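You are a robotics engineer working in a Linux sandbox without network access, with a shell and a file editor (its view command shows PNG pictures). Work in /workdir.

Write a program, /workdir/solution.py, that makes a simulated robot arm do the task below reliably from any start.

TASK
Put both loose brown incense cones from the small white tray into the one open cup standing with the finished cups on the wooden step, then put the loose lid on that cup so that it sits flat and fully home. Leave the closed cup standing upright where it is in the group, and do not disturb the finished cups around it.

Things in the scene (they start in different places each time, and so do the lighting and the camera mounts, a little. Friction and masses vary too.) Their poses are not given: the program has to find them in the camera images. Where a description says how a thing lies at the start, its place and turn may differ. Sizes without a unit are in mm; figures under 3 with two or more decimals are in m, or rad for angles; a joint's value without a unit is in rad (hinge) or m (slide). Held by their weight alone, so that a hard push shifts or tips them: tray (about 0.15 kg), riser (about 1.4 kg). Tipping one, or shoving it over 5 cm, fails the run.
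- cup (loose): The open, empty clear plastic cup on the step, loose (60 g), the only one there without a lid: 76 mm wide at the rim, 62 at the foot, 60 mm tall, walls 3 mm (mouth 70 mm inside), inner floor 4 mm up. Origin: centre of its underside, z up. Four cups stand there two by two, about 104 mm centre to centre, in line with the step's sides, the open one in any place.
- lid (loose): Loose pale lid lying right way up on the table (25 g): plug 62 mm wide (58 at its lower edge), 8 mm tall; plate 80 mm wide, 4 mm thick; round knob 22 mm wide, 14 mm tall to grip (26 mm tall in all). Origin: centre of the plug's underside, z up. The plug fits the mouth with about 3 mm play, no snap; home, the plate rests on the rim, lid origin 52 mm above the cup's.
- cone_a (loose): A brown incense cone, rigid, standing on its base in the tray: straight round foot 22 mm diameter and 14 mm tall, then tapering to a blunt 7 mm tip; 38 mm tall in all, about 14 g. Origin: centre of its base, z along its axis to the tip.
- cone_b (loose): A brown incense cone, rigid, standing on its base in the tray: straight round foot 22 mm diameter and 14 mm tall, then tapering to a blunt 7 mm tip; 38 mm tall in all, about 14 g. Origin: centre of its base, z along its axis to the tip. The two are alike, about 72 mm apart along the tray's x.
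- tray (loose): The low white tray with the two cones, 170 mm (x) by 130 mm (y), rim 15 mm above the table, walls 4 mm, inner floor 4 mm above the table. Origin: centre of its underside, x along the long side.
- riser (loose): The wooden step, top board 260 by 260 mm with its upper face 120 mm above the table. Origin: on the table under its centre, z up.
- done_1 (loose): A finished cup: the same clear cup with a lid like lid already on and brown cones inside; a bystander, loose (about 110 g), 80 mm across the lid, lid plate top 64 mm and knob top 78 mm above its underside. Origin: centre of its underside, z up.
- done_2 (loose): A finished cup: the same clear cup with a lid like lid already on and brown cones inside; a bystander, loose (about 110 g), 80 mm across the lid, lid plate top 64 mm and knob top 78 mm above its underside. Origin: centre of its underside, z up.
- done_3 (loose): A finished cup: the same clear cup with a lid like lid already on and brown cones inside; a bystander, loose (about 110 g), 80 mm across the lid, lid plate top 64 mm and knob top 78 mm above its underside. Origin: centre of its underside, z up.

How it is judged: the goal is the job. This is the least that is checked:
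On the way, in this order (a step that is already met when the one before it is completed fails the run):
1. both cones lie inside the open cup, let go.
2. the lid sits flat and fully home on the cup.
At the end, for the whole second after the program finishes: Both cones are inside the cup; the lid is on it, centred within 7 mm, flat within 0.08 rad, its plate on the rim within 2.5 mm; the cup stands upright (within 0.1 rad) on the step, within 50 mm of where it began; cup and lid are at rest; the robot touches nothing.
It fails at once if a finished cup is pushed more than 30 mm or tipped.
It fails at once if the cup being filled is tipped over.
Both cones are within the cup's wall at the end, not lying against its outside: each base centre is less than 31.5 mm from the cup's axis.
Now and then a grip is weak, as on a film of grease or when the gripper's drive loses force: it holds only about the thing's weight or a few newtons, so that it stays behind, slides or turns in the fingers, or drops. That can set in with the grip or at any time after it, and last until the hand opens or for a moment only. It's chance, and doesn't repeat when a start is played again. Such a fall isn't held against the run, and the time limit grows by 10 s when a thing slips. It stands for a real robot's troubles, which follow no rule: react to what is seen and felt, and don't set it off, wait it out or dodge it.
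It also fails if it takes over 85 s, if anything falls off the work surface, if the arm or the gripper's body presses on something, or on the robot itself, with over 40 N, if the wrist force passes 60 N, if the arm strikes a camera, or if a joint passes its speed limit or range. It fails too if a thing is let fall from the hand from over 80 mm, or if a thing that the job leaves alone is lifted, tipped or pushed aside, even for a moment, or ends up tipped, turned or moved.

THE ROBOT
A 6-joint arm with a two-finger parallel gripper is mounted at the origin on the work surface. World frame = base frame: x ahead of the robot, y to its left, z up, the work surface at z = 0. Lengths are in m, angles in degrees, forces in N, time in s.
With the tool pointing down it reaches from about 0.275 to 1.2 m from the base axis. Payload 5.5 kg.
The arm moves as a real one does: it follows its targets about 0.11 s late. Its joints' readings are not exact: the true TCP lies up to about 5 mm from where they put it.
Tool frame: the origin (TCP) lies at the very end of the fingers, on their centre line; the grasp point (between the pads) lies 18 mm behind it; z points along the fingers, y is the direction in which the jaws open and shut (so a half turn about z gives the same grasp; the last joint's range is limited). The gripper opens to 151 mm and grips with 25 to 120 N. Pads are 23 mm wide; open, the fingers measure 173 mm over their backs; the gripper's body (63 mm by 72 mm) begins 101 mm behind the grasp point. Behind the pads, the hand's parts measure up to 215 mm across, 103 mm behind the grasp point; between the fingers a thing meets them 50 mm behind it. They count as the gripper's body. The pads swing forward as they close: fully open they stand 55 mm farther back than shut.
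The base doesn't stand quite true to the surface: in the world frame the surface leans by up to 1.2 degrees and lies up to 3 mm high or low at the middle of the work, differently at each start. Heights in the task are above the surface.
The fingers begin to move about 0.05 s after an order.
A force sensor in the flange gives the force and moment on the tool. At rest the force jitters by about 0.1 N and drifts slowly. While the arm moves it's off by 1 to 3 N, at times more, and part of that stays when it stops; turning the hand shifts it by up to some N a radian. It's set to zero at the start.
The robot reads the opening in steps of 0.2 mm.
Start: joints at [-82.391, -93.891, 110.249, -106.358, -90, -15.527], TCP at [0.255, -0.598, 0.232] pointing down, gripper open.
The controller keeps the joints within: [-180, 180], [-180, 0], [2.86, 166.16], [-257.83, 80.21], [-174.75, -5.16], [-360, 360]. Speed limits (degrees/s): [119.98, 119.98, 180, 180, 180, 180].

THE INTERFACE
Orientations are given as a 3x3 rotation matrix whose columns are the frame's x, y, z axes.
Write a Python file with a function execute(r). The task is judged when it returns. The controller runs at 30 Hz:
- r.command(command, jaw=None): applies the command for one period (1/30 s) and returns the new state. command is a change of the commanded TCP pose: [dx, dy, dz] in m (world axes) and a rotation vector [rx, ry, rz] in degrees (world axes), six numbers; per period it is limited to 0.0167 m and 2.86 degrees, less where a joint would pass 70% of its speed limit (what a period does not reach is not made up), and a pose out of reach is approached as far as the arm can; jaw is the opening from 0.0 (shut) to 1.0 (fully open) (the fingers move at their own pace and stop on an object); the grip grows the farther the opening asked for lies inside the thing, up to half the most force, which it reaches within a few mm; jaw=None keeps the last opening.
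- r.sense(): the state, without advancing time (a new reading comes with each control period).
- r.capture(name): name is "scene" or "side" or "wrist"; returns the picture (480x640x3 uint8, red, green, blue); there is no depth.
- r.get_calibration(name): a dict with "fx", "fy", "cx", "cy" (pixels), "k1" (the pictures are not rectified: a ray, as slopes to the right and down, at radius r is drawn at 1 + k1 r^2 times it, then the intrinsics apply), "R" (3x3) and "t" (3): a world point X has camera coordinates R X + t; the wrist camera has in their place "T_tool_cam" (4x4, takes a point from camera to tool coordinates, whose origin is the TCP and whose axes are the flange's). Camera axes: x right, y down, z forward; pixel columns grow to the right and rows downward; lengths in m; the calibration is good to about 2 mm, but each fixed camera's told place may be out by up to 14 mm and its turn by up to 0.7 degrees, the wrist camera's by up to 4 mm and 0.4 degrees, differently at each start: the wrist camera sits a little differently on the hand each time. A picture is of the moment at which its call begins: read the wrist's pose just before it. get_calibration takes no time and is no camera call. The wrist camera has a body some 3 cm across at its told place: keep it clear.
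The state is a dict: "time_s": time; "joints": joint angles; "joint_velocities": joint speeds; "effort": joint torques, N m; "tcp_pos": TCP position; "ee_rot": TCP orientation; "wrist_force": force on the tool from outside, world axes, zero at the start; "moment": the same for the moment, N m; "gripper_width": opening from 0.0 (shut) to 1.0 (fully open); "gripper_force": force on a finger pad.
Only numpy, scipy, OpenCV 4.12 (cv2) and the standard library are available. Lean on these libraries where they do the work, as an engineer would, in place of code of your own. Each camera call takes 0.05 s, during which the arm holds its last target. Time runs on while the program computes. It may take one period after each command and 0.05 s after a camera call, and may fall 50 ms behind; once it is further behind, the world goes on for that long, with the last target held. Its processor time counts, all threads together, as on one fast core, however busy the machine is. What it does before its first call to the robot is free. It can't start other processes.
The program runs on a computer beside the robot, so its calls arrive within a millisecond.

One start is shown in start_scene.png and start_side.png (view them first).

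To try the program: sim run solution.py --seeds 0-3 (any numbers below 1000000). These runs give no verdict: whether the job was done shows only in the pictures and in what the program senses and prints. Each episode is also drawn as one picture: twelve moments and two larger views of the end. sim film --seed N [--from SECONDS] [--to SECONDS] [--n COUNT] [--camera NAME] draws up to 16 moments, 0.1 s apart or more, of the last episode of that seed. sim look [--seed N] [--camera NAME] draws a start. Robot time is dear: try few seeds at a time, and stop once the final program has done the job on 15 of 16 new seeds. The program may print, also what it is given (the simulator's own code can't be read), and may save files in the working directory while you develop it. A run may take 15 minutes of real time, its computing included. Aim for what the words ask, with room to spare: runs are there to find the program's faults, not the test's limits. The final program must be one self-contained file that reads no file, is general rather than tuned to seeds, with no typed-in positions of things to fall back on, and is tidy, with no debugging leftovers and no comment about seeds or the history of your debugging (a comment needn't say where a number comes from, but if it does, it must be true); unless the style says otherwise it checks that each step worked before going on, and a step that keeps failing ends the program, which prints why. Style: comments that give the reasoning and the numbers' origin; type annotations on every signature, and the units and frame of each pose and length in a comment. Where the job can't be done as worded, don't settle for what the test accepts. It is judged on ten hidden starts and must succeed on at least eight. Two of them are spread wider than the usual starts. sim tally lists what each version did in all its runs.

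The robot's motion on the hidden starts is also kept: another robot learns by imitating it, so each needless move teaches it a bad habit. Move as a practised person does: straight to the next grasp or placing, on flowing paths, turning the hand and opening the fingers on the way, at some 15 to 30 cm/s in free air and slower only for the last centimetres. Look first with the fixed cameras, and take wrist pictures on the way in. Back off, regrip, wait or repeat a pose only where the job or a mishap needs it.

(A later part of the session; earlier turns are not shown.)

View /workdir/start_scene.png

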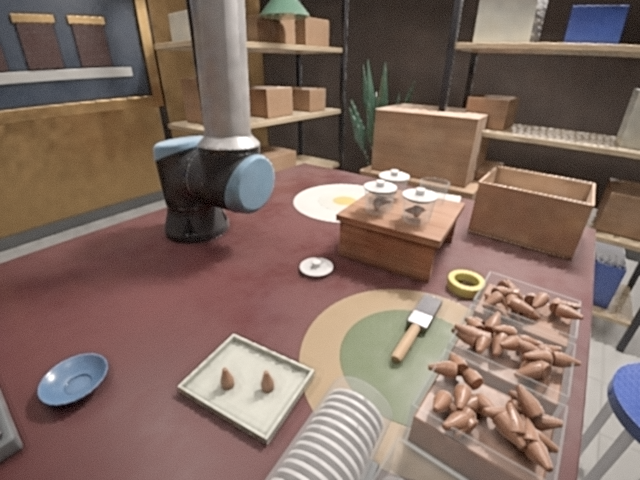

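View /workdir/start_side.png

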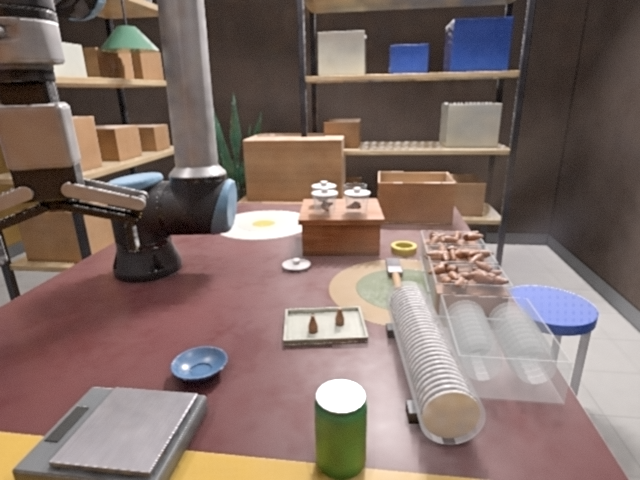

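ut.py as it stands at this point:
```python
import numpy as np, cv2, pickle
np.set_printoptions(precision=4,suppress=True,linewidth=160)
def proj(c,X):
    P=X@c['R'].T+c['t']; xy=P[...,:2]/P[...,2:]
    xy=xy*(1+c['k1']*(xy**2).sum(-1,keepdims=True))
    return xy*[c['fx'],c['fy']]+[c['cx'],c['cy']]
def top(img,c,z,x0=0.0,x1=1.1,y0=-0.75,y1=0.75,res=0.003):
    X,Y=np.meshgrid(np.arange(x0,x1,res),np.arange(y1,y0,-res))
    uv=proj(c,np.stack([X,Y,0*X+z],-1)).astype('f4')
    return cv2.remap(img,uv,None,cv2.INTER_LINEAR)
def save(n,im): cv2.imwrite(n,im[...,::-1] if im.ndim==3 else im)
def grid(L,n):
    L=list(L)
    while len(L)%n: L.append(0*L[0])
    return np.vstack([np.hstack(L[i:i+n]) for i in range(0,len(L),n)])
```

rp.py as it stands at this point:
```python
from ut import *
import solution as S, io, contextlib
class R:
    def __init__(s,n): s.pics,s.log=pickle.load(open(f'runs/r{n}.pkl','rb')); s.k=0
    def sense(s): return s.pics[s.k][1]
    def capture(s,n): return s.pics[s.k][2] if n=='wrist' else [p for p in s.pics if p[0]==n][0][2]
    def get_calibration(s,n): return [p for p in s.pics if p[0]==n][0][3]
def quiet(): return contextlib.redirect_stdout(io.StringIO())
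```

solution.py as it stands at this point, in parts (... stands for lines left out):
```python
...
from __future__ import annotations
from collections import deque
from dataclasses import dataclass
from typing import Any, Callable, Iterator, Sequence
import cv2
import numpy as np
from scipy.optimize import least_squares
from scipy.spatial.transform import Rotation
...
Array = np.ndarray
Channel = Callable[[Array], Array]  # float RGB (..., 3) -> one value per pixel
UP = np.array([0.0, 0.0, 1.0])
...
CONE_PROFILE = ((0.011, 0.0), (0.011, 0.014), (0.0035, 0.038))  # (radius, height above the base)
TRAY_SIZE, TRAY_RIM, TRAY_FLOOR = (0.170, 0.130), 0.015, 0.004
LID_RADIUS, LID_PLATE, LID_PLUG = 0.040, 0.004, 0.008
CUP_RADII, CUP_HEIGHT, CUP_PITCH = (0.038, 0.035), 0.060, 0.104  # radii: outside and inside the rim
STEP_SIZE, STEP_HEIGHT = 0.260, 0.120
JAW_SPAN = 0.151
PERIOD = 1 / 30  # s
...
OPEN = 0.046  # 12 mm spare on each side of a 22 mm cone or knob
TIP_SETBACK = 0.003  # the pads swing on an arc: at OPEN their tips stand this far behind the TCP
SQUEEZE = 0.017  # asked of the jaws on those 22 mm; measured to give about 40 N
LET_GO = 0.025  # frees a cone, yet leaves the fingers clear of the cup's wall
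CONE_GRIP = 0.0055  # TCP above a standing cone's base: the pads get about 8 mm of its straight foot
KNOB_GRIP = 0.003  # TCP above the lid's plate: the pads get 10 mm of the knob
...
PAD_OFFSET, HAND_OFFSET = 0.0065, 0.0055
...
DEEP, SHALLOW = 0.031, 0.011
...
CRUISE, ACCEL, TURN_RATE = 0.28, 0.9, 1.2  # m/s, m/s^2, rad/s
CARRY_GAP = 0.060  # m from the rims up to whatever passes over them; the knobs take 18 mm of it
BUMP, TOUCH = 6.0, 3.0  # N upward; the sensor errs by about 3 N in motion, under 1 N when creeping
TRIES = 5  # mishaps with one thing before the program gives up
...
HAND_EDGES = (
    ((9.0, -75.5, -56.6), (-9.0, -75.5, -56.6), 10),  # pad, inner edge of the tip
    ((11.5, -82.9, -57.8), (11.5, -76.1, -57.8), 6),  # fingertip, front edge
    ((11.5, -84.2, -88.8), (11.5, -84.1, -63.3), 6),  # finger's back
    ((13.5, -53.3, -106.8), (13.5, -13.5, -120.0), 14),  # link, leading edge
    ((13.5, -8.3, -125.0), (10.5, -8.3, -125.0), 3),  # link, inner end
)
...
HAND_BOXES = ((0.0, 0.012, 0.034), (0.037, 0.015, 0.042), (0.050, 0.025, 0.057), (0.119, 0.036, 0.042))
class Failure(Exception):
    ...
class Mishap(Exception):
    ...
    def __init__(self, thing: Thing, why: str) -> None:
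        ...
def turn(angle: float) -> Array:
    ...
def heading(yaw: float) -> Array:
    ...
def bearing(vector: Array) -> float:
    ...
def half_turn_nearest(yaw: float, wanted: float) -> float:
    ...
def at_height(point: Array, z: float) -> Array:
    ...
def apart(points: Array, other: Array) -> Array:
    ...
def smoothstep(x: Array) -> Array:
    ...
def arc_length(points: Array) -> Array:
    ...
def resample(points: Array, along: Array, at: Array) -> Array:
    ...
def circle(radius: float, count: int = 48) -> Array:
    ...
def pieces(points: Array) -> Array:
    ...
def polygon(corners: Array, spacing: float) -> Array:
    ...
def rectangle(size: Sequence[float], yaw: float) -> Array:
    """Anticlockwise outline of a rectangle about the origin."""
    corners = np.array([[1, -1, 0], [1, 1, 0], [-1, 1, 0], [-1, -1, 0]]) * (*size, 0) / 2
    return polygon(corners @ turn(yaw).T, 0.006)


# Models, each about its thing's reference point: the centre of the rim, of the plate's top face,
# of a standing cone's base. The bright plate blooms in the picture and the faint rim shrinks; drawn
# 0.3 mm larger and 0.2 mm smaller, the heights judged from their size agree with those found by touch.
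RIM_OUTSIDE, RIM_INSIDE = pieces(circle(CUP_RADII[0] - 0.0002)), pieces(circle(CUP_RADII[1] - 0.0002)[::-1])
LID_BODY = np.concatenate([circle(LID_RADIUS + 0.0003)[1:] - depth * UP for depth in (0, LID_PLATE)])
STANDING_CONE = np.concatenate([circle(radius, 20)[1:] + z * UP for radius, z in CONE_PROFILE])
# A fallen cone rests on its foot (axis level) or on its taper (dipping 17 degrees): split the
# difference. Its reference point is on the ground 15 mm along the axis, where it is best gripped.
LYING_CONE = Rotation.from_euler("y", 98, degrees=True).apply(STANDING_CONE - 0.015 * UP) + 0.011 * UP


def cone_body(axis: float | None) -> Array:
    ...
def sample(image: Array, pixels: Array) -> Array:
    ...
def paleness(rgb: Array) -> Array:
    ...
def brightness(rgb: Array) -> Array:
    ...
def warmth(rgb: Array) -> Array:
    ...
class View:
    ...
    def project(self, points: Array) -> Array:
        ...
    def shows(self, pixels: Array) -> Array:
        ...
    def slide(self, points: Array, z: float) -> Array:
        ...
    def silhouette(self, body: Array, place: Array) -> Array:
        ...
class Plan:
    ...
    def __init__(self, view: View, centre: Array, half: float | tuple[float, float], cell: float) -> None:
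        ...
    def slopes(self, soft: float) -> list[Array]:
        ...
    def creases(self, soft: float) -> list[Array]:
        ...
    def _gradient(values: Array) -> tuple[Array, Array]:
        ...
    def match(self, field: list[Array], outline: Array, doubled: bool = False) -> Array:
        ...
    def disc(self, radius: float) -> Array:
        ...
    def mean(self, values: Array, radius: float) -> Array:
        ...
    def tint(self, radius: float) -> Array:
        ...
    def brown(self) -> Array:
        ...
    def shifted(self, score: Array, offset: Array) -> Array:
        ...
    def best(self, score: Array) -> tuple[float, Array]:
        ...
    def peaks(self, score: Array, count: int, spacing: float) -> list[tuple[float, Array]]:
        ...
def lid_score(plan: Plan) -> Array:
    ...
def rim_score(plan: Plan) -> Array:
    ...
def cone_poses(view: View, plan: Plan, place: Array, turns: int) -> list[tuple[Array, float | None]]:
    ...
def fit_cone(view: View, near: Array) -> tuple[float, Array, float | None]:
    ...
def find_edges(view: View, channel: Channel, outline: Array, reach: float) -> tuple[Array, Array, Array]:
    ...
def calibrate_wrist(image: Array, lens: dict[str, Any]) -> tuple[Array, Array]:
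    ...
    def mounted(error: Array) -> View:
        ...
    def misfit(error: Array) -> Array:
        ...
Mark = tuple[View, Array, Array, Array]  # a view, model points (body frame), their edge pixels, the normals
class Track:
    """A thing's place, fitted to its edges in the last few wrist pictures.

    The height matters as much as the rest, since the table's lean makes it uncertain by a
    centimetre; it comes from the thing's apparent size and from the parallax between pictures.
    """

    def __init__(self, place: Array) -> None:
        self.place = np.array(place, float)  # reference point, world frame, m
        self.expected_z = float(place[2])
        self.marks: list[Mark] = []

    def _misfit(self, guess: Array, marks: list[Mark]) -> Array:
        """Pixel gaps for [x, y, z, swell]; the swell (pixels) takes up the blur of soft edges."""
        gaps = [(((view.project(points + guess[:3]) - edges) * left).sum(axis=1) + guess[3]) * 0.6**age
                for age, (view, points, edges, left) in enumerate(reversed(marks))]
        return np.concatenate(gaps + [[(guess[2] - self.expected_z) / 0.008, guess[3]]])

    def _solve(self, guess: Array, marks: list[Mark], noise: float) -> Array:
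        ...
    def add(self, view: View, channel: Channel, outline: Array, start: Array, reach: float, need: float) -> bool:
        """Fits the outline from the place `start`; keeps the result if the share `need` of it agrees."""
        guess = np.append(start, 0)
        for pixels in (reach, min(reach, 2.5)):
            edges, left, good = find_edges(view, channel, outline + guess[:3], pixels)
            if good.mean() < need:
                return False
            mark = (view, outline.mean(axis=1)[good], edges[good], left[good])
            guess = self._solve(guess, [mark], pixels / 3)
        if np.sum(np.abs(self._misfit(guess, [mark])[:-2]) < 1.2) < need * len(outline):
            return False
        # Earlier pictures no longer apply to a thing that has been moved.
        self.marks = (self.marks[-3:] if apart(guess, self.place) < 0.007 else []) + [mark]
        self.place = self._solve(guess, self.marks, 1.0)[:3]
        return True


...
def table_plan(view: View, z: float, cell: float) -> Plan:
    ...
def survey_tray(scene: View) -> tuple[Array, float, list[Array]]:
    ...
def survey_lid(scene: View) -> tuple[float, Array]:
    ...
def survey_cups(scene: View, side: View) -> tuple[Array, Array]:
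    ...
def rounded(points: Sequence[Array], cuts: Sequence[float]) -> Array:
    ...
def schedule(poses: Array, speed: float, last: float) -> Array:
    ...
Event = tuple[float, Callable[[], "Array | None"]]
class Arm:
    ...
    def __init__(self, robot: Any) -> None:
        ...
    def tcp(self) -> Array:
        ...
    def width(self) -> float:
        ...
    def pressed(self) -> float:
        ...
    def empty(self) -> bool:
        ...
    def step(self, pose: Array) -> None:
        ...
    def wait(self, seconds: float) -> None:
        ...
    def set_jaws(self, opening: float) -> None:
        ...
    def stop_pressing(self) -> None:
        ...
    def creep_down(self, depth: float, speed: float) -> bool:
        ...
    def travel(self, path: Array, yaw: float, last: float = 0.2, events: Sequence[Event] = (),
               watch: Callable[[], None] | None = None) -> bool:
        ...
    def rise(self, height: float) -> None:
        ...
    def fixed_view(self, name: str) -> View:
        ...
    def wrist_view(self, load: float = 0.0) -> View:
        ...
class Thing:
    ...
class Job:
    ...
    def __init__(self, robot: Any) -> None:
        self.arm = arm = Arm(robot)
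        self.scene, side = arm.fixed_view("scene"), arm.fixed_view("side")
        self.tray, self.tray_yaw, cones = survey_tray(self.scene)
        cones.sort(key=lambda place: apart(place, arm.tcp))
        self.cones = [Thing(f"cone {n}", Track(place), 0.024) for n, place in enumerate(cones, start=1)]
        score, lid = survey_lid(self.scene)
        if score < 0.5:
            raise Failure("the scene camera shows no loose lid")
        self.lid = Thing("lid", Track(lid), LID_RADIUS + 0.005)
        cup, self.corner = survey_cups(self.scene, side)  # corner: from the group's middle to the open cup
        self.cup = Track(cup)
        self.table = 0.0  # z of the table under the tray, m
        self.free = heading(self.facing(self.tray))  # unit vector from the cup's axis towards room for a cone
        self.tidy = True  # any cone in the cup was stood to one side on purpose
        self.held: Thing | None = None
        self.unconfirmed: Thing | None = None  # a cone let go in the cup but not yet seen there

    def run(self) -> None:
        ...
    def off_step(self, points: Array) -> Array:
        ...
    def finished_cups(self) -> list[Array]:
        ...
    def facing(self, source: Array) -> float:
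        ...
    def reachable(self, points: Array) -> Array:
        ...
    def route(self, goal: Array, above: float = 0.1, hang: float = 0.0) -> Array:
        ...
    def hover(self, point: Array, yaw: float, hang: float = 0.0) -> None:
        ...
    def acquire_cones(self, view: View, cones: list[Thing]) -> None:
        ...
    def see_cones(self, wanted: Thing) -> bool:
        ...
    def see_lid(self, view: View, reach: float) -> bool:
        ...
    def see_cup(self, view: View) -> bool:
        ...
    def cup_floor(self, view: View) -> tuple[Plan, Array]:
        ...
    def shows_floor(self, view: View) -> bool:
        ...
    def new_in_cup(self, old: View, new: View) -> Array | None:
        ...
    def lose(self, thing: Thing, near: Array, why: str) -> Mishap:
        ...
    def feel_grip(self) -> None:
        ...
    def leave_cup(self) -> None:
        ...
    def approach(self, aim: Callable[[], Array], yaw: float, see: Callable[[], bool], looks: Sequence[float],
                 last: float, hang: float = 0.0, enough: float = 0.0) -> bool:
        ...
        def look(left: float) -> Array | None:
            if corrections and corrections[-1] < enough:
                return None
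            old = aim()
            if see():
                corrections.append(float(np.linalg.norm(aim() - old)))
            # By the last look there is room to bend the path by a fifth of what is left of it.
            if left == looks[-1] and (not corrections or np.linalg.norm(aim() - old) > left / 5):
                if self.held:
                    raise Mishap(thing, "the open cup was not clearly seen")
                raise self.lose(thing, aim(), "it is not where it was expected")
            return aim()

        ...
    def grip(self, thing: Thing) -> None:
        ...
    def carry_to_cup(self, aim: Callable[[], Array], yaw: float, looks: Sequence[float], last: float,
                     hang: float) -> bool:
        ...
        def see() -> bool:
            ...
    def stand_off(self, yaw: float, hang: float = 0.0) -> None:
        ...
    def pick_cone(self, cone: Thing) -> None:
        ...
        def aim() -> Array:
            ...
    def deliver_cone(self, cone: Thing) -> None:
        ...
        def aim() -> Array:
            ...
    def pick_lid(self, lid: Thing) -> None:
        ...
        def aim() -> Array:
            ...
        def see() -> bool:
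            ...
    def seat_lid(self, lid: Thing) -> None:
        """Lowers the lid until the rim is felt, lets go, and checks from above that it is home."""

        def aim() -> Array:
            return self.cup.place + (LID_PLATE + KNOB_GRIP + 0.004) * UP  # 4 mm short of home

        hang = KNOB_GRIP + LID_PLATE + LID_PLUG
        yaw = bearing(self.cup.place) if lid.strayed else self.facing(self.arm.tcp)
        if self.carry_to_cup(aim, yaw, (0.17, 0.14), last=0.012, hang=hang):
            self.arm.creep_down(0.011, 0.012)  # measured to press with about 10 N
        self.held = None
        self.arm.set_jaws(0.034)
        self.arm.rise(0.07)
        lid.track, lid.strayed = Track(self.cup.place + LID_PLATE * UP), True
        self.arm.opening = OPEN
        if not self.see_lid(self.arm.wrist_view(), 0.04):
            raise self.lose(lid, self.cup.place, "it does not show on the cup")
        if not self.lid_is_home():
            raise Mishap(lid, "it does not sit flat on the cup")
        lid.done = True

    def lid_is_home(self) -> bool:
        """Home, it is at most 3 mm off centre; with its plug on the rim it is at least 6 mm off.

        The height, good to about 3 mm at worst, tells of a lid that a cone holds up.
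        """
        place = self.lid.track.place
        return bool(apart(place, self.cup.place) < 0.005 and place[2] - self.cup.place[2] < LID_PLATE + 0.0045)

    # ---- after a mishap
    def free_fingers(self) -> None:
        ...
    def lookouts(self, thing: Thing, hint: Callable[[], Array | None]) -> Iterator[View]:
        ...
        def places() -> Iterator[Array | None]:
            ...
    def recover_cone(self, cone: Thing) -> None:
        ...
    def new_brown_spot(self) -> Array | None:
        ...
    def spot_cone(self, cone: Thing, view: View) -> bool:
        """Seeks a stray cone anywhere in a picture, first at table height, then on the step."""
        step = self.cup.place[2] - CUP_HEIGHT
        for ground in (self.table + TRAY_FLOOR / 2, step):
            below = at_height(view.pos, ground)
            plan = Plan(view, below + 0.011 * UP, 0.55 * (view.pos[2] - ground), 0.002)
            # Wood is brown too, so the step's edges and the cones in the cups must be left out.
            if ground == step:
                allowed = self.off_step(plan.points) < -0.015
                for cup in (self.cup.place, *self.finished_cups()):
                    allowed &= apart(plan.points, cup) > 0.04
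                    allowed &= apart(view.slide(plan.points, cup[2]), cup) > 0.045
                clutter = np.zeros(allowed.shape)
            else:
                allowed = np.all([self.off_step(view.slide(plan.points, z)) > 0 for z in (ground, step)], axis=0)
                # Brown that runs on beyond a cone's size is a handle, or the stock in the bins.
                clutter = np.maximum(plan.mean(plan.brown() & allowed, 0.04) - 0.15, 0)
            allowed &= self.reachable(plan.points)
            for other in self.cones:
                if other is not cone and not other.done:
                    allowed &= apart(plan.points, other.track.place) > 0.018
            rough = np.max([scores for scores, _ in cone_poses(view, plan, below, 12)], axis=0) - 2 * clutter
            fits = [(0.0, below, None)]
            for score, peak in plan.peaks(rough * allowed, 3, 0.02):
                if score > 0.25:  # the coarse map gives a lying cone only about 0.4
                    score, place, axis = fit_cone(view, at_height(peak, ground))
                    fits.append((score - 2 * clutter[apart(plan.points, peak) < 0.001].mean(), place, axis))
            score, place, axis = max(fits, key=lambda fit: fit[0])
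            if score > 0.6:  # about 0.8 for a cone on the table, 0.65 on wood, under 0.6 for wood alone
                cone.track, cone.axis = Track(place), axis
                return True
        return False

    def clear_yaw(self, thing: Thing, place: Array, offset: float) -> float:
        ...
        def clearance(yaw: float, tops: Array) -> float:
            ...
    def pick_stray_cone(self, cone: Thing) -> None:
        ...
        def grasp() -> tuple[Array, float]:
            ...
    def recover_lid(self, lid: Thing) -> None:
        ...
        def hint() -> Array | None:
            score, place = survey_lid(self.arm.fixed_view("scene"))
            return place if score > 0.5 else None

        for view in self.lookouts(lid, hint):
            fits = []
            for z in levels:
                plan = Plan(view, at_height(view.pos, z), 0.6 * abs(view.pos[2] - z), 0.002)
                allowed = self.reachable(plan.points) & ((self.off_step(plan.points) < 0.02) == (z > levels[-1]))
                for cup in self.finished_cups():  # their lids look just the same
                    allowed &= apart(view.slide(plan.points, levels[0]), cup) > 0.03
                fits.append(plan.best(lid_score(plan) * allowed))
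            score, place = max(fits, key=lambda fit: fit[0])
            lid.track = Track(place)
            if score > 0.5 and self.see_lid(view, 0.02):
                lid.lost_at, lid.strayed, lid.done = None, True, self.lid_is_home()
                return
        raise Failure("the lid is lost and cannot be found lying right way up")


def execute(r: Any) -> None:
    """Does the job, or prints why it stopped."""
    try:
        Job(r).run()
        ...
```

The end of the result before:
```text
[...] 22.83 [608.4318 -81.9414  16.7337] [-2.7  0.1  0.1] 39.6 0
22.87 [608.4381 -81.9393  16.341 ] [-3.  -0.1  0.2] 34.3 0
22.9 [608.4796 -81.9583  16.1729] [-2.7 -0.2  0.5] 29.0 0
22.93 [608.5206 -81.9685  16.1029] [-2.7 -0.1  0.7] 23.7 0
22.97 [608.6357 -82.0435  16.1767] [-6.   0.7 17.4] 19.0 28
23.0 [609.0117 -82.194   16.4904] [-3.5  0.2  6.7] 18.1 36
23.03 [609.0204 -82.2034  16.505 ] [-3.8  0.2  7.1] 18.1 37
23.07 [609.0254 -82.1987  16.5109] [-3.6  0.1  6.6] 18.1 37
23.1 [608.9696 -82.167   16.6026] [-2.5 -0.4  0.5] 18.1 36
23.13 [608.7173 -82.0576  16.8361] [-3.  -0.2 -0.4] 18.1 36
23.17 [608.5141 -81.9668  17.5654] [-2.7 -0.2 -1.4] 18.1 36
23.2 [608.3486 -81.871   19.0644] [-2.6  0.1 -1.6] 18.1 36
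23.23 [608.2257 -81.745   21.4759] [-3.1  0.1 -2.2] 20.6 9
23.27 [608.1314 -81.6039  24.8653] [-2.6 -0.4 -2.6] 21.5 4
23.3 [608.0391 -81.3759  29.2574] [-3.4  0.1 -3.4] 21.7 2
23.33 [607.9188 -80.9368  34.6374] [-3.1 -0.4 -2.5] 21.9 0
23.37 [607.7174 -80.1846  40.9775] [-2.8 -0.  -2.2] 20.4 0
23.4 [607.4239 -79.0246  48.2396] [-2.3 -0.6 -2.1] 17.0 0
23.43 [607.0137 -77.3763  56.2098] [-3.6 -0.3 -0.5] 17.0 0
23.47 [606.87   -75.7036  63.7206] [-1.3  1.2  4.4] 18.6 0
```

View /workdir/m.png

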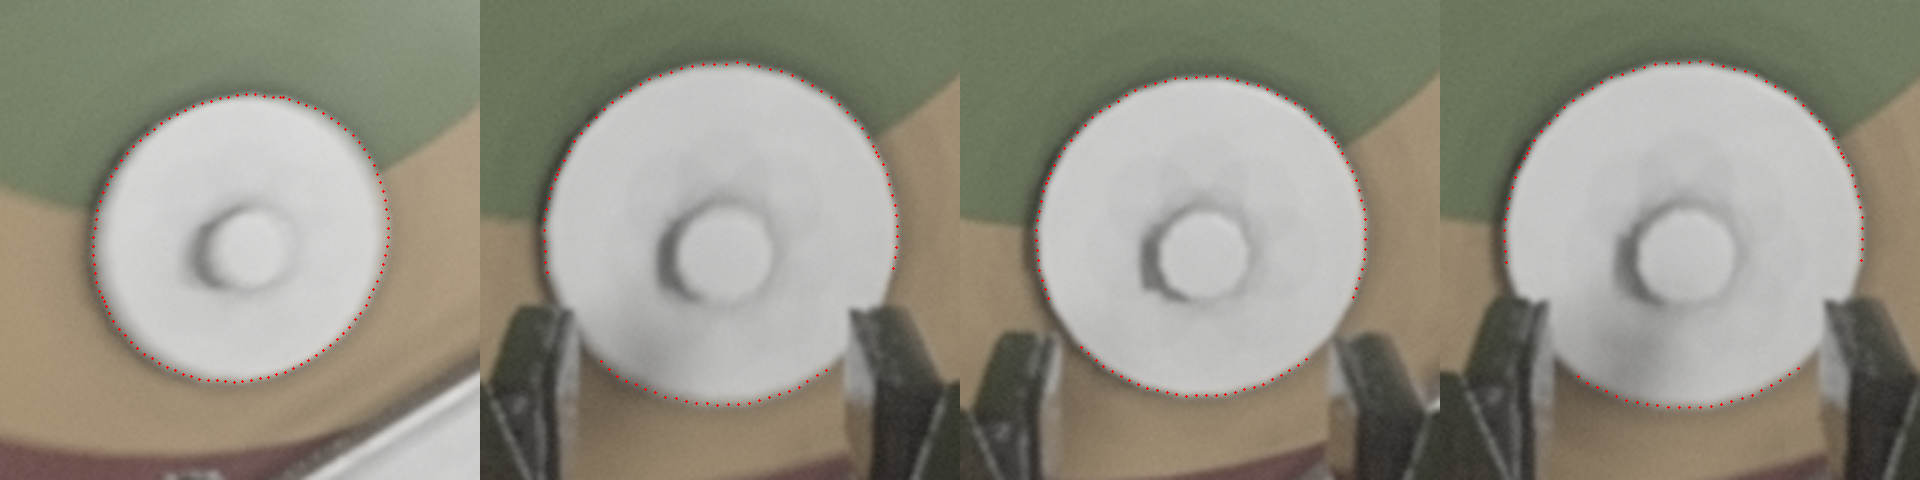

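```bash
cd /workdir; python3 - <<'E'
s=open('solution.py').read()
def rep(a,b,n=1):
    global s
    assert s.count(a)==n,(a,s.count(a)); s=s.replace(a,b)
def between(a,b,new):
    global s
    i=s.index(a); j=s.index(b,i); s=s[:i]+new+s[j:]
rep('''    def __init__(self, place: Array) -> None:
        self.place = np.array(place, float)  # reference point, world frame, m
''','''    def __init__(self, place: Array, sharp: bool = False) -> None:
        """A `sharp` thing is large and crisp, so its size in the latest, closest picture gives the best height."""
        self.place = np.array(place, float)  # reference point, world frame, m
        self.memory, self.softness = (1, 0.05) if sharp else (4, 1.0)  # pictures kept; likely swell, pixels
''')
rep("/ 0.008, guess[3]]])","/ 0.008, guess[3] / self.softness]])")
rep("self.marks = (self.marks[-3:] if apart(guess, self.place) < 0.007 else []) + [mark]","self.marks = ((self.marks if apart(guess, self.place) < 0.007 else []) + [mark])[-self.memory:]")
rep('Thing("lid", Track(lid),','Thing("lid", Track(lid, sharp=True),')
rep("Track(self.cup.place + LID_PLATE * UP), True","Track(self.cup.place + LID_PLATE * UP, sharp=True), True")
rep("            lid.track = Track(place)\n","            lid.track = Track(place, sharp=True)\n")
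rep("LID_RADIUS + 0.0003","LID_RADIUS + 0.00045"); rep("# 0.3 mm larger","# 0.45 mm larger")
rep("np.linalg.norm(aim() - old) > left / 5","apart(aim(), old) > left / 5")
between("            # Wood is brown too","            rough = np.max",'''            allowed = self.reachable(plan.points)
            for other in self.cones:
                if other is not cone and not other.done:
                    allowed &= apart(plan.points, other.track.place) > 0.018
            # Wood is brown too, so the step's edges and the cones in the cups must be left out.
            clutter = np.zeros(allowed.shape)
            if ground == step:
                allowed &= self.off_step(plan.points) < -0.015
                for cup in (self.cup.place, *self.finished_cups()):
                    allowed &= (apart(plan.points, cup) > 0.04) & (apart(view.slide(plan.points, cup[2]), cup) > 0.045)
            else:
                allowed &= (self.off_step(plan.points) > 0) & (self.off_step(view.slide(plan.points, step)) > 0)
                # Broad brown that runs on 30 to 45 mm out, past a cone's end, is a handle or the stock in the bins.
                broad = cv2.morphologyEx((plan.brown() & allowed).astype(np.uint8), cv2.MORPH_OPEN, plan.disc(0.006))
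                clutter = (45**2 * plan.mean(broad, 0.045) - 30**2 * plan.mean(broad, 0.030)) / (45**2 - 30**2)
''')
open('solution.py','w').write(s)
E
cat > t9.py <<'E'
from rp import *
for n,tr in {1:15.6,2:11.9,4:13.2,3:10.9,5:15.6}.items():
    r=R(n); j=S.Job(r); o=[]
    for r.k in (17,18,19): j.see_lid(j.arm.wrist_view(),.07); o.append(round(j.lid.track.place[2]*1e3-tr,1))
    print(n,np.array(o))
for n in (0,2,3,4,5,11,12,13,14,19,20,21):
    r=R(n); j=S.Job(r)
    for r.k in [k for k,p in enumerate(r.pics) if k>5 and p[0]=='wrist' and p[1]['tcp_pos'][2]>.21 and p[1]['gripper_width']*151<22][:8]: j.see_cup(j.arm.wrist_view(.024))
    r.k=len(r.pics)-1; j.lid.track=S.Track(j.cup.place+.004*S.UP,True); j.see_lid(j.arm.wrist_view(),.04); print(n,((j.lid.track.place-j.cup.place)*1e3-(0,0,4)).round(1))
f=S.fit_cone
for n in (6,7,8,9,16):
    r=R(n); j=S.Job(r)
    for r.k in (3,4,5): j.see_cones(j.cones[0])
    for c in j.cones: c.done=True
    ks=[k+1 for k,p in enumerate(r.pics) if p[0]=='scene'][1:] if n<16 else (7,8,10,11,12,13,14,15,16,17)
    for r.k in ks:
        v=j.arm.wrist_view(); j.cup.marks or j.see_cup(v); ok=j.spot_cone(j.cones[0],v); print(n,r.k,len(j.cup.marks),ok and (j.cones[0].track.place.round(3),j.cones[0].axis))
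E
python3 t9.py
```

```text
1 [0.6 1.1 0.2]
2 [ 0.4  0.6 -0. ]
4 [ 0.4  1.2 -1.1]
3 [ 1.4  1.  -0.7]
5 [ 1.3  0.7 -0.5]
0 [-0.6 -0.8 -0.3]
2 [-0.8 -0.5 -0.5]
3 [-0.5 -0.1 -0.5]
4 [-0.5 -1.2 -1.3]
5 [-0.4 -1.3 -0.9]
11 [-1.  -0.  -0.9]
12 [-0.5 -0.7 -0.2]
13 [-1.1 -1.  -0.5]
14 [-0.  -0.6  0.9]
19 [-1.  -0.8 -2. ]
20 [-0.7 -1.  -1.4]
21 [ 0.  -0.1 -3.3]
6 8 0 (array([ 0.394, -0.069, -0.003]), np.float64(4.1887902047863905))
6 14 0 (array([ 0.472,  0.029, -0.003]), np.float64(4.71238898038469))
6 20 1 False
7 8 0 (array([ 0.585, -0.194,  0.003]), None)
7 14 1 (array([ 0.568, -0.054,  0.003]), None)
7 20 1 (array([ 0.567, -0.054,  0.003]), None)
8 8 0 (array([0.488, 0.078, 0.002]), np.float64(0.7853981633974483))
8 14 1 (array([0.456, 0.42 , 0.13 ]), np.float64(1.5707963267948966))
8 20 1 (array([0.488, 0.079, 0.002]), np.float64(0.7853981633974483))
9 8 1 (array([0.518, 0.01 , 0.001]), None)
9 14 1 (array([0.539, 0.158, 0.121]), None)
9 20 1 (array([0.515, 0.012, 0.001]), None)
16 7 1 (array([0.559, 0.058, 0.003]), np.float64(1.832595714594046))
16 8 1 (array([ 0.498, -0.023,  0.003]), None)
16 10 1 (array([ 0.498, -0.024,  0.003]), None)
16 11 1 False
16 12 1 (array([ 0.498, -0.023,  0.003]), None)
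16 13 1 False
16 14 1 False
16 15 1 False
16 16 1 False
16 17 1 (array([ 0.498, -0.024,  0.003]), None)
```

```bash
cd /workdir; sed -i 's/< LID_PLATE + 0.0045)/< LID_PLATE + 0.0035)/; s/The height, good to about 3 mm at worst, tells/The height, good to about 2 mm, tells/' solution.py; echo '{"drop":{"cone 1":[-0.02,-0.004],"cone 2":[0.0,0.4],"lid":[0.9,1.03]}}' > cfg.json; sim run dev.py --seeds 17-20 | cut -c1-200
```

```text
seed 17: ran (24.88 s, 1.07 s of it while the program computed)
  peaks (forces smoothed over 0.04 s; joint_speed as a share of its limit): {'wrist_N': 8.53, 'joint_speed': 0.38}
  printed:
      INJECT cone 1 [ 0.513 -0.107  0.017] from cup 0.246
    4.2 s, cone 1: it slipped from the fingers
      fit_cone 0.87 [ 0.518 -0.117  0.   ] None
      fit_cone 0.50 [0.595 0.048 0.   ] 180
      creep True 8.5
      new_in_cup 0.50
      INJECT cone 2 [ 0.573 -0.036  0.212] from cup 0.151
    16.7 s, cone 2: it slipped from the fingers
      fit_cone 0.59 [0.541 0.033 0.001] 15
      fit_cone 0.36 [0.636 0.249 0.001] 270
      fit_cone 0.37 [0.64  0.286 0.001] 75
      fit_cone 0.38 [0.492 0.099 0.126] 330
      fit_cone 0.42 [0.597 0.191 0.126] 330
      fit_cone 0.41 [0.519 0.192 0.126] 135
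      fit_cone 0.43 [0.406 0.294 0.001] 0
      fit_cone 0.30 [0.45  0.273 0.126] 0
      fit_cone 0.60 [0.355 0.336 0.001] 0
      fit_cone 0.40 [0.481 0.084 0.126] 225
      fit_cone 0.42 [0.497 0.122 0.126] 165
      fit_cone 0.50 [0.601 0.047 0.126] 180
      fit_cone 0.72 [0.539 0.032 0.001] 15
      fit_cone 0.41 [0.626 0.214 0.001] 75
    Stopped: cone 2 lies where the hand cannot get at it without disturbing something.
    rec 23
seed 18: ran (23.72 s, 0.36 s of it while the program computed)
  peaks (forces smoothed over 0.04 s; joint_speed as a share of its limit): {'wrist_N': 10.45, 'joint_speed': 0.41}
  printed:
      add warmth False [ 384. -365.    4.] 0
      add warmth False [ 384. -365.    4.] 0
      add warmth False [ 385.2 -371.1    4. ] 0
      INJECT cone 1 [ 0.421 -0.414  0.029] from cup 0.611
    3.1 s, cone 1: it slipped from the fingers
      fit_cone 0.76 [ 0.457 -0.41   0.003] 45
      fit_cone 0.83 [ 0.458 -0.412  0.003] 45
      creep True -0.5
    8.1 s, cone 1: it slipped from the fingers
      fit_cone 0.85 [ 0.454 -0.413  0.003] 45
      creep True -0.4
      new_in_cup 0.25
      INJECT cone 2 [ 0.466 -0.173  0.169] from cup 0.346
    21.0 s, cone 2: it slipped from the fingers
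      fit_cone 0.86 [0.536 0.059 0.005] 255
    Stopped: cone 2 lies where the hand cannot get at it without disturbing something.
    rec 25
seed 19: ran (36.73 s, 0.44 s of it while the program computed)
  peaks (forces smoothed over 0.04 s; joint_speed as a share of its limit): {'wrist_N': 19.44, 'joint_speed': 0.4}
  printed:
      INJECT cone 1 [ 0.413 -0.169  0.024] from cup 0.433
    3.8 s, cone 1: it slipped from the fingers
      fit_cone 0.82 [ 0.417 -0.168  0.003] None
      creep True 12.9
      new_in_cup 0.27
      INJECT cone 2 [ 0.479 -0.158  0.099] from cup 0.398
    16.0 s, cone 2: it slipped from the fingers
      fit_cone 0.77 [ 0.464 -0.055 -0.   ] 90
      fit_cone 0.80 [ 0.465 -0.053 -0.   ] 105
      creep True 12.1
      INJECT lid [0.452 0.221 0.252] from cup 0.015
    33.9 s, lid: it slipped from the fingers
      home? off 0.9 dz -5.9
    Done: both cones are in the cup and the lid is home.
    rec 24
seed 20: ran (43.55 s, 1.18 s of it while the program computed)
  peaks (forces smoothed over 0.04 s; joint_speed as a share of its limit): {'wrist_N': 16.77, 'joint_speed': 0.43}
  printed:
      INJECT cone 1 [ 0.42  -0.193  0.024] from cup 0.352
    3.7 s, cone 1: it slipped from the fingers
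      fit_cone 0.79 [ 0.405 -0.216  0.004] 240
      fit_cone 0.77 [ 0.405 -0.217  0.004] 240
      new_in_cup 0.29
      INJECT cone 2 [ 0.495 -0.14   0.128] from cup 0.283
    16.2 s, cone 2: it slipped from the fingers
      fit_cone 0.46 [ 0.579 -0.127  0.006] 195
      fit_cone 0.40 [0.559 0.086 0.122] 180
      fit_cone 0.51 [0.513 0.289 0.122] 330
      fit_cone 0.55 [0.294 0.368 0.006] 0
      fit_cone 0.45 [0.445 0.254 0.122] 195
      fit_cone 0.43 [0.558 0.102 0.122] 195
      fit_cone 0.39 [0.443 0.175 0.122] 15
      fit_cone 0.36 [ 0.574 -0.126  0.006] 195
      fit_cone 0.44 [0.434 0.173 0.122] 270
      fit_cone 0.41 [0.447 0.141 0.122] 195
      fit_cone 0.33 [0.555 0.136 0.122] 345
      fit_cone 0.62 [0.56  0.33  0.006] 105
      fit_cone 0.65 [ 0.582 -0.124  0.006] 180
      fit_cone 0.39 [0.708 0.155 0.006] 105
      fit_cone 0.75 [ 0.581 -0.125  0.006] 195
      creep True 13.6
      new_in_cup 0.28
      INJECT lid [0.512 0.113 0.254] from cup 0.030
    40.7 s, lid: it slipped from the fingers
      home? off 4.9 dz 0.0
    Done: both cones are in the cup and the lid is home.
    rec 26
seed 17 drawn, picture: /workdir/pics/film_44_17.png
seed 18 drawn, picture: /workdir/pics/film_44_18.png
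seed 19 drawn, picture: /workdir/pics/film_44_19.png
seed 20 drawn, picture: /workdir/pics/film_44_20.png
4 run
```

```bash
cd /workdir; python3 - <<'E'
from ut import *
L=[]
for n,ks in ((23,(10,11,-1)),(25,(3,4,5,7,8,-1)),(24,(-3,-2,-1)),(26,(10,11,12,13,-3,-2,-1))):
    pics,log=pickle.load(open(f'runs/r{n}.pkl','rb'))
    for k in ks:
        _,s,im,c=pics[k]; im=im.copy(); cv2.putText(im,f"r{n} {k} t={s['time_s']:.1f} {s['tcp_pos'].round(3)} w={s['gripper_width']*151:.1f}",(5,20),0,.6,(255,255,0),2); L.append(im[:400])
save('m.png',cv2.resize(grid(L,4),None,fx=.78,fy=.78,interpolation=cv2.INTER_AREA))
E
```

View /workdir/m.png

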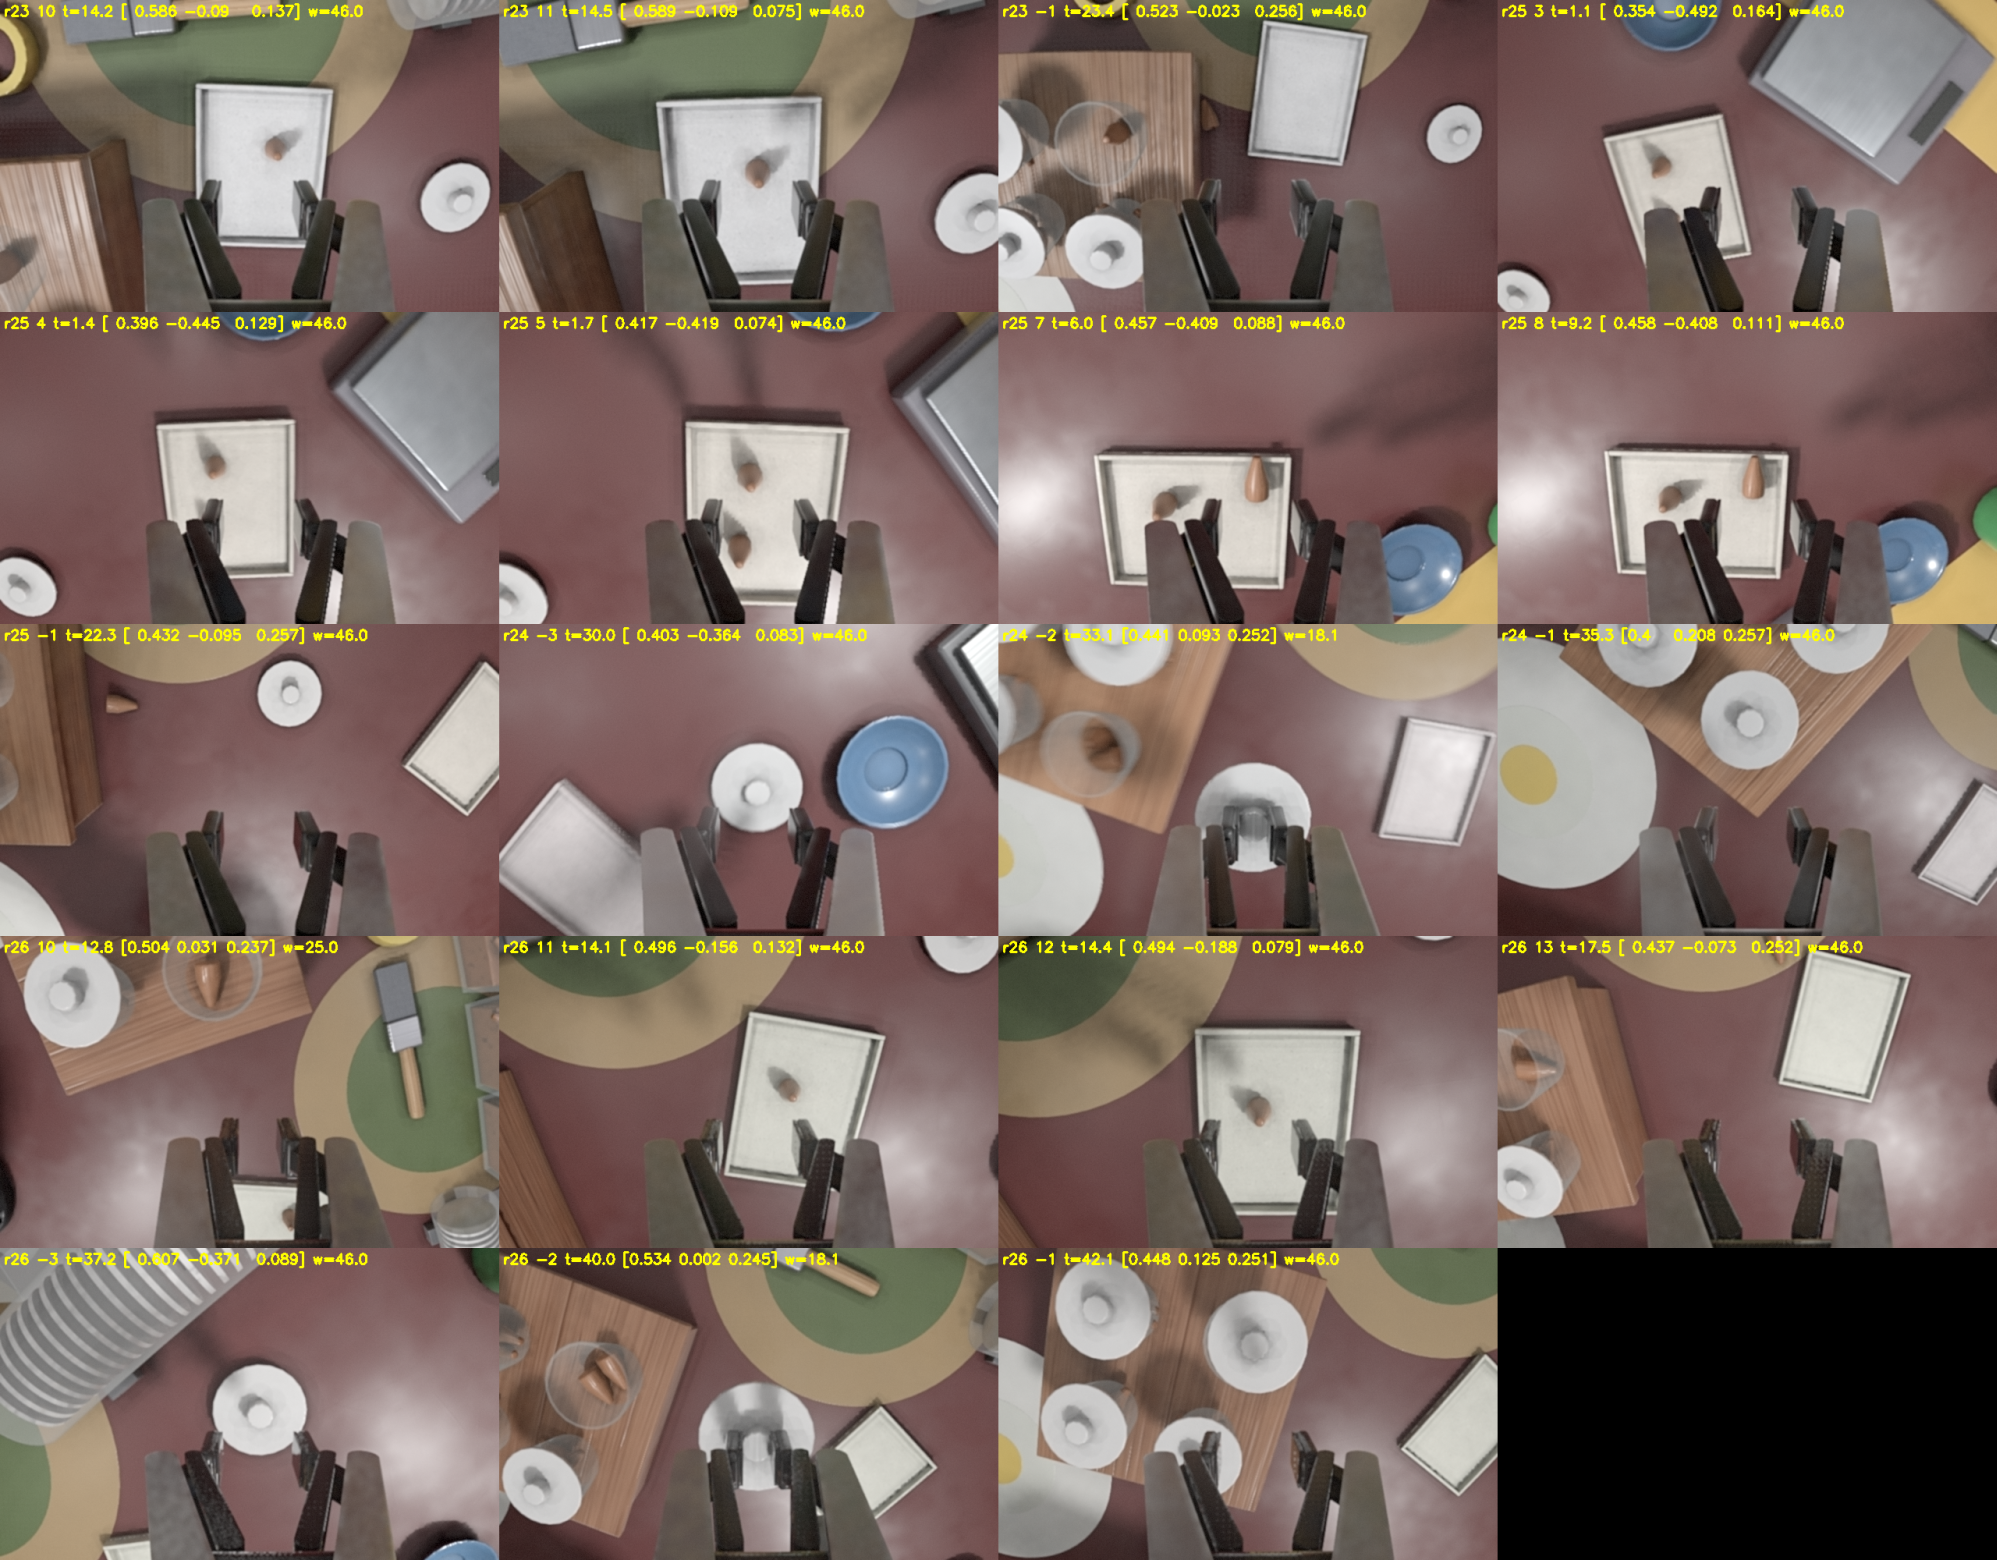

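```bash
cd /workdir; cat > t10.py <<'E'
from rp import *
L=[]
for n in (0,2,3,4,5,11,12,13,14,19,20,21,24,26):
    r=R(n); j=S.Job(r); ks=[k for k,p in enumerate(r.pics) if k>5 and p[0]=='wrist' and p[1]['tcp_pos'][2]>.21 and p[1]['gripper_width']*151<27]
    o=[]; T=np.array([s['time_s'] for _,_,s in r.log]); P=np.array([s['tcp_pos'] for _,_,s in r.log])
    for r.k in ks:
        v=j.arm.wrist_view(.024 if r.k!=ks[-1] else .045)
        if not j.see_cup(v): continue
        t=S.Track(j.cup.place); t.add(v,S.paleness,np.concatenate([S.RIM_OUTSIDE,S.RIM_INSIDE]),j.cup.place,2.5,.3)
        i=np.searchsorted(T,r.pics[r.k][1]['time_s']-1e-4); i=min(i,len(T)-1); sp=np.linalg.norm((P[i]-P[i-1])[:2])*30
        o.append((sp,S.apart(j.arm.tcp,j.cup.place),t.place.copy(),j.cup.place[2]))
    r.k=len(r.pics)-1; j.lid.track=S.Track(j.cup.place+.004*S.UP,True); j.see_lid(j.arm.wrist_view(),.04); z=j.lid.track.place[2]-.004
    print(n,' | '.join('v%.2f d%.2f %+.1f/%+.1f'%(a,d,(p[2]-z)*1e3,(q-z)*1e3) for a,d,p,q in o[:8]))
    im=j.arm.wrist_view(); a=im.image.copy()
    sq=S.rectangle((.26,.26),S.bearing(j.corner)+np.pi/4)[:,0]+j.cup.place-j.corner-.06*S.UP
    for q in im.project(sq): cv2.circle(a,tuple(q.astype(int)),1,(0,255,0),-1)
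    L.append(a[:400])
save('m.png',cv2.resize(grid(L,4),None,fx=.7,fy=.7,interpolation=cv2.INTER_AREA))
E
python3 t10.py
```

View /workdir/m.png

```text
0 v0.28 d0.08 +1.8/+1.7 | v0.16 d0.06 +1.7/+1.6 | v0.09 d0.01 +2.9/+1.7 | v0.20 d0.02 +2.5/+1.9 | v0.28 d0.14 +1.3/+0.6 | v0.27 d0.08 +1.4/+0.7 | v0.13 d0.01 +2.0/+0.8 | v0.19 d0.03 +2.2/+1.3
2 v0.27 d0.14 +1.6/+1.5 | v0.27 d0.07 +2.8/+1.1 | v0.12 d0.01 +1.2/+0.4 | v0.20 d0.03 +2.3/+0.5 | v0.27 d0.14 +1.4/+0.8 | v0.27 d0.07 +1.9/+1.0 | v0.12 d0.01 +2.0/+0.6 | v0.20 d0.03 +2.2/+0.9
3 v0.27 d0.17 +1.0/+1.0 | v0.27 d0.07 +1.0/+0.5 | v0.14 d0.01 +1.3/+0.1 | v0.19 d0.03 +1.5/+0.1 | v0.27 d0.15 +0.6/+0.4 | v0.28 d0.07 +0.8/+0.6 | v0.12 d0.01 +1.6/+0.7 | v0.19 d0.03 +1.4/+0.8
4 v0.28 d0.13 +1.8/+1.8 | v0.26 d0.07 +1.9/+1.7 | v0.13 d0.01 +1.0/+1.5 | v0.19 d0.02 +1.8/+1.9 | v0.28 d0.15 +1.8/+2.2 | v0.27 d0.08 +1.2/+1.3 | v0.13 d0.02 +1.2/+1.3 | v0.19 d0.03 +1.5/+1.4
5 v0.28 d0.10 +2.9/+2.8 | v0.18 d0.07 +3.4/+2.8 | v0.10 d0.01 +3.3/+1.9 | v0.19 d0.02 +2.9/+2.3 | v0.28 d0.14 +1.9/+0.7 | v0.26 d0.08 +2.9/+1.6 | v0.13 d0.02 +3.1/+1.0 | v0.19 d0.03 +2.7/+1.6
11 v0.24 d0.09 +1.8/+1.8 | v0.17 d0.06 +1.7/+1.5 | v0.28 d0.08 +2.0/+1.8 | v0.27 d0.08 +1.8/+1.8 | v0.28 d0.09 +1.7/+1.6 | v0.26 d0.15 +1.2/+1.1
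12 v0.28 d0.17 +0.2/+0.3 | v0.27 d0.08 +1.2/+0.0 | v0.28 d0.08 +1.4/+0.6 | v0.28 d0.09 +1.2/+0.9 | v0.28 d0.09 +1.2/+1.2 | v0.28 d0.14 +0.5/+0.3
13 v0.28 d0.16 +0.4/+0.1 | v0.27 d0.08 +0.7/-0.7 | v0.28 d0.07 +0.1/+1.1 | v0.28 d0.09 +0.8/+0.8 | v0.28 d0.09 +0.8/+0.1 | v0.18 d0.11 +0.7/+0.8
14 v0.28 d0.16 -0.2/+0.2 | v0.27 d0.08 +0.2/-1.0 | v0.28 d0.08 -0.8/-0.3 | v0.28 d0.08 -0.9/-1.4 | v0.28 d0.08 -1.0/-1.6 | v0.28 d0.14 -1.4/-0.4 | v0.05 d0.12 -0.9/-0.3 | v0.05 d0.12 -1.1/-0.6
19 v0.23 d0.09 +3.4/+3.4 | v0.19 d0.11 +2.6/+2.6 | v0.27 d0.10 +2.4/+2.2 | v0.26 d0.14 +2.0/+1.9
20 v0.00 d0.14 +2.2/+2.1 | v0.25 d0.09 +2.2/+1.9 | v0.28 d0.10 +1.3/+1.6 | v0.28 d0.10 +1.6/+1.4 | v0.28 d0.14 +1.1/+1.3
21 v0.23 d0.09 +3.0/+3.0 | v0.28 d0.10 +2.9/+4.0 | v0.28 d0.14 +1.9/+3.3
24 v0.26 d0.12 +1.6/+1.4 | v0.24 d0.07 +1.0/+0.4 | v0.28 d0.08 +3.0/+2.4 | v0.21 d0.10 +3.3/+3.5 | v0.21 d0.06 +4.3/+3.9 | v0.27 d0.14 +1.9/+6.3
26 v0.00 d0.12 +1.4/+1.3 | v0.23 d0.08 +1.5/+1.0 | v0.18 d0.11 -1.6/+0.6 | v0.23 d0.09 -0.7/-1.2 | v0.28 d0.10 -1.3/-1.6 | v0.27 d0.14 -1.9/-0.2
```

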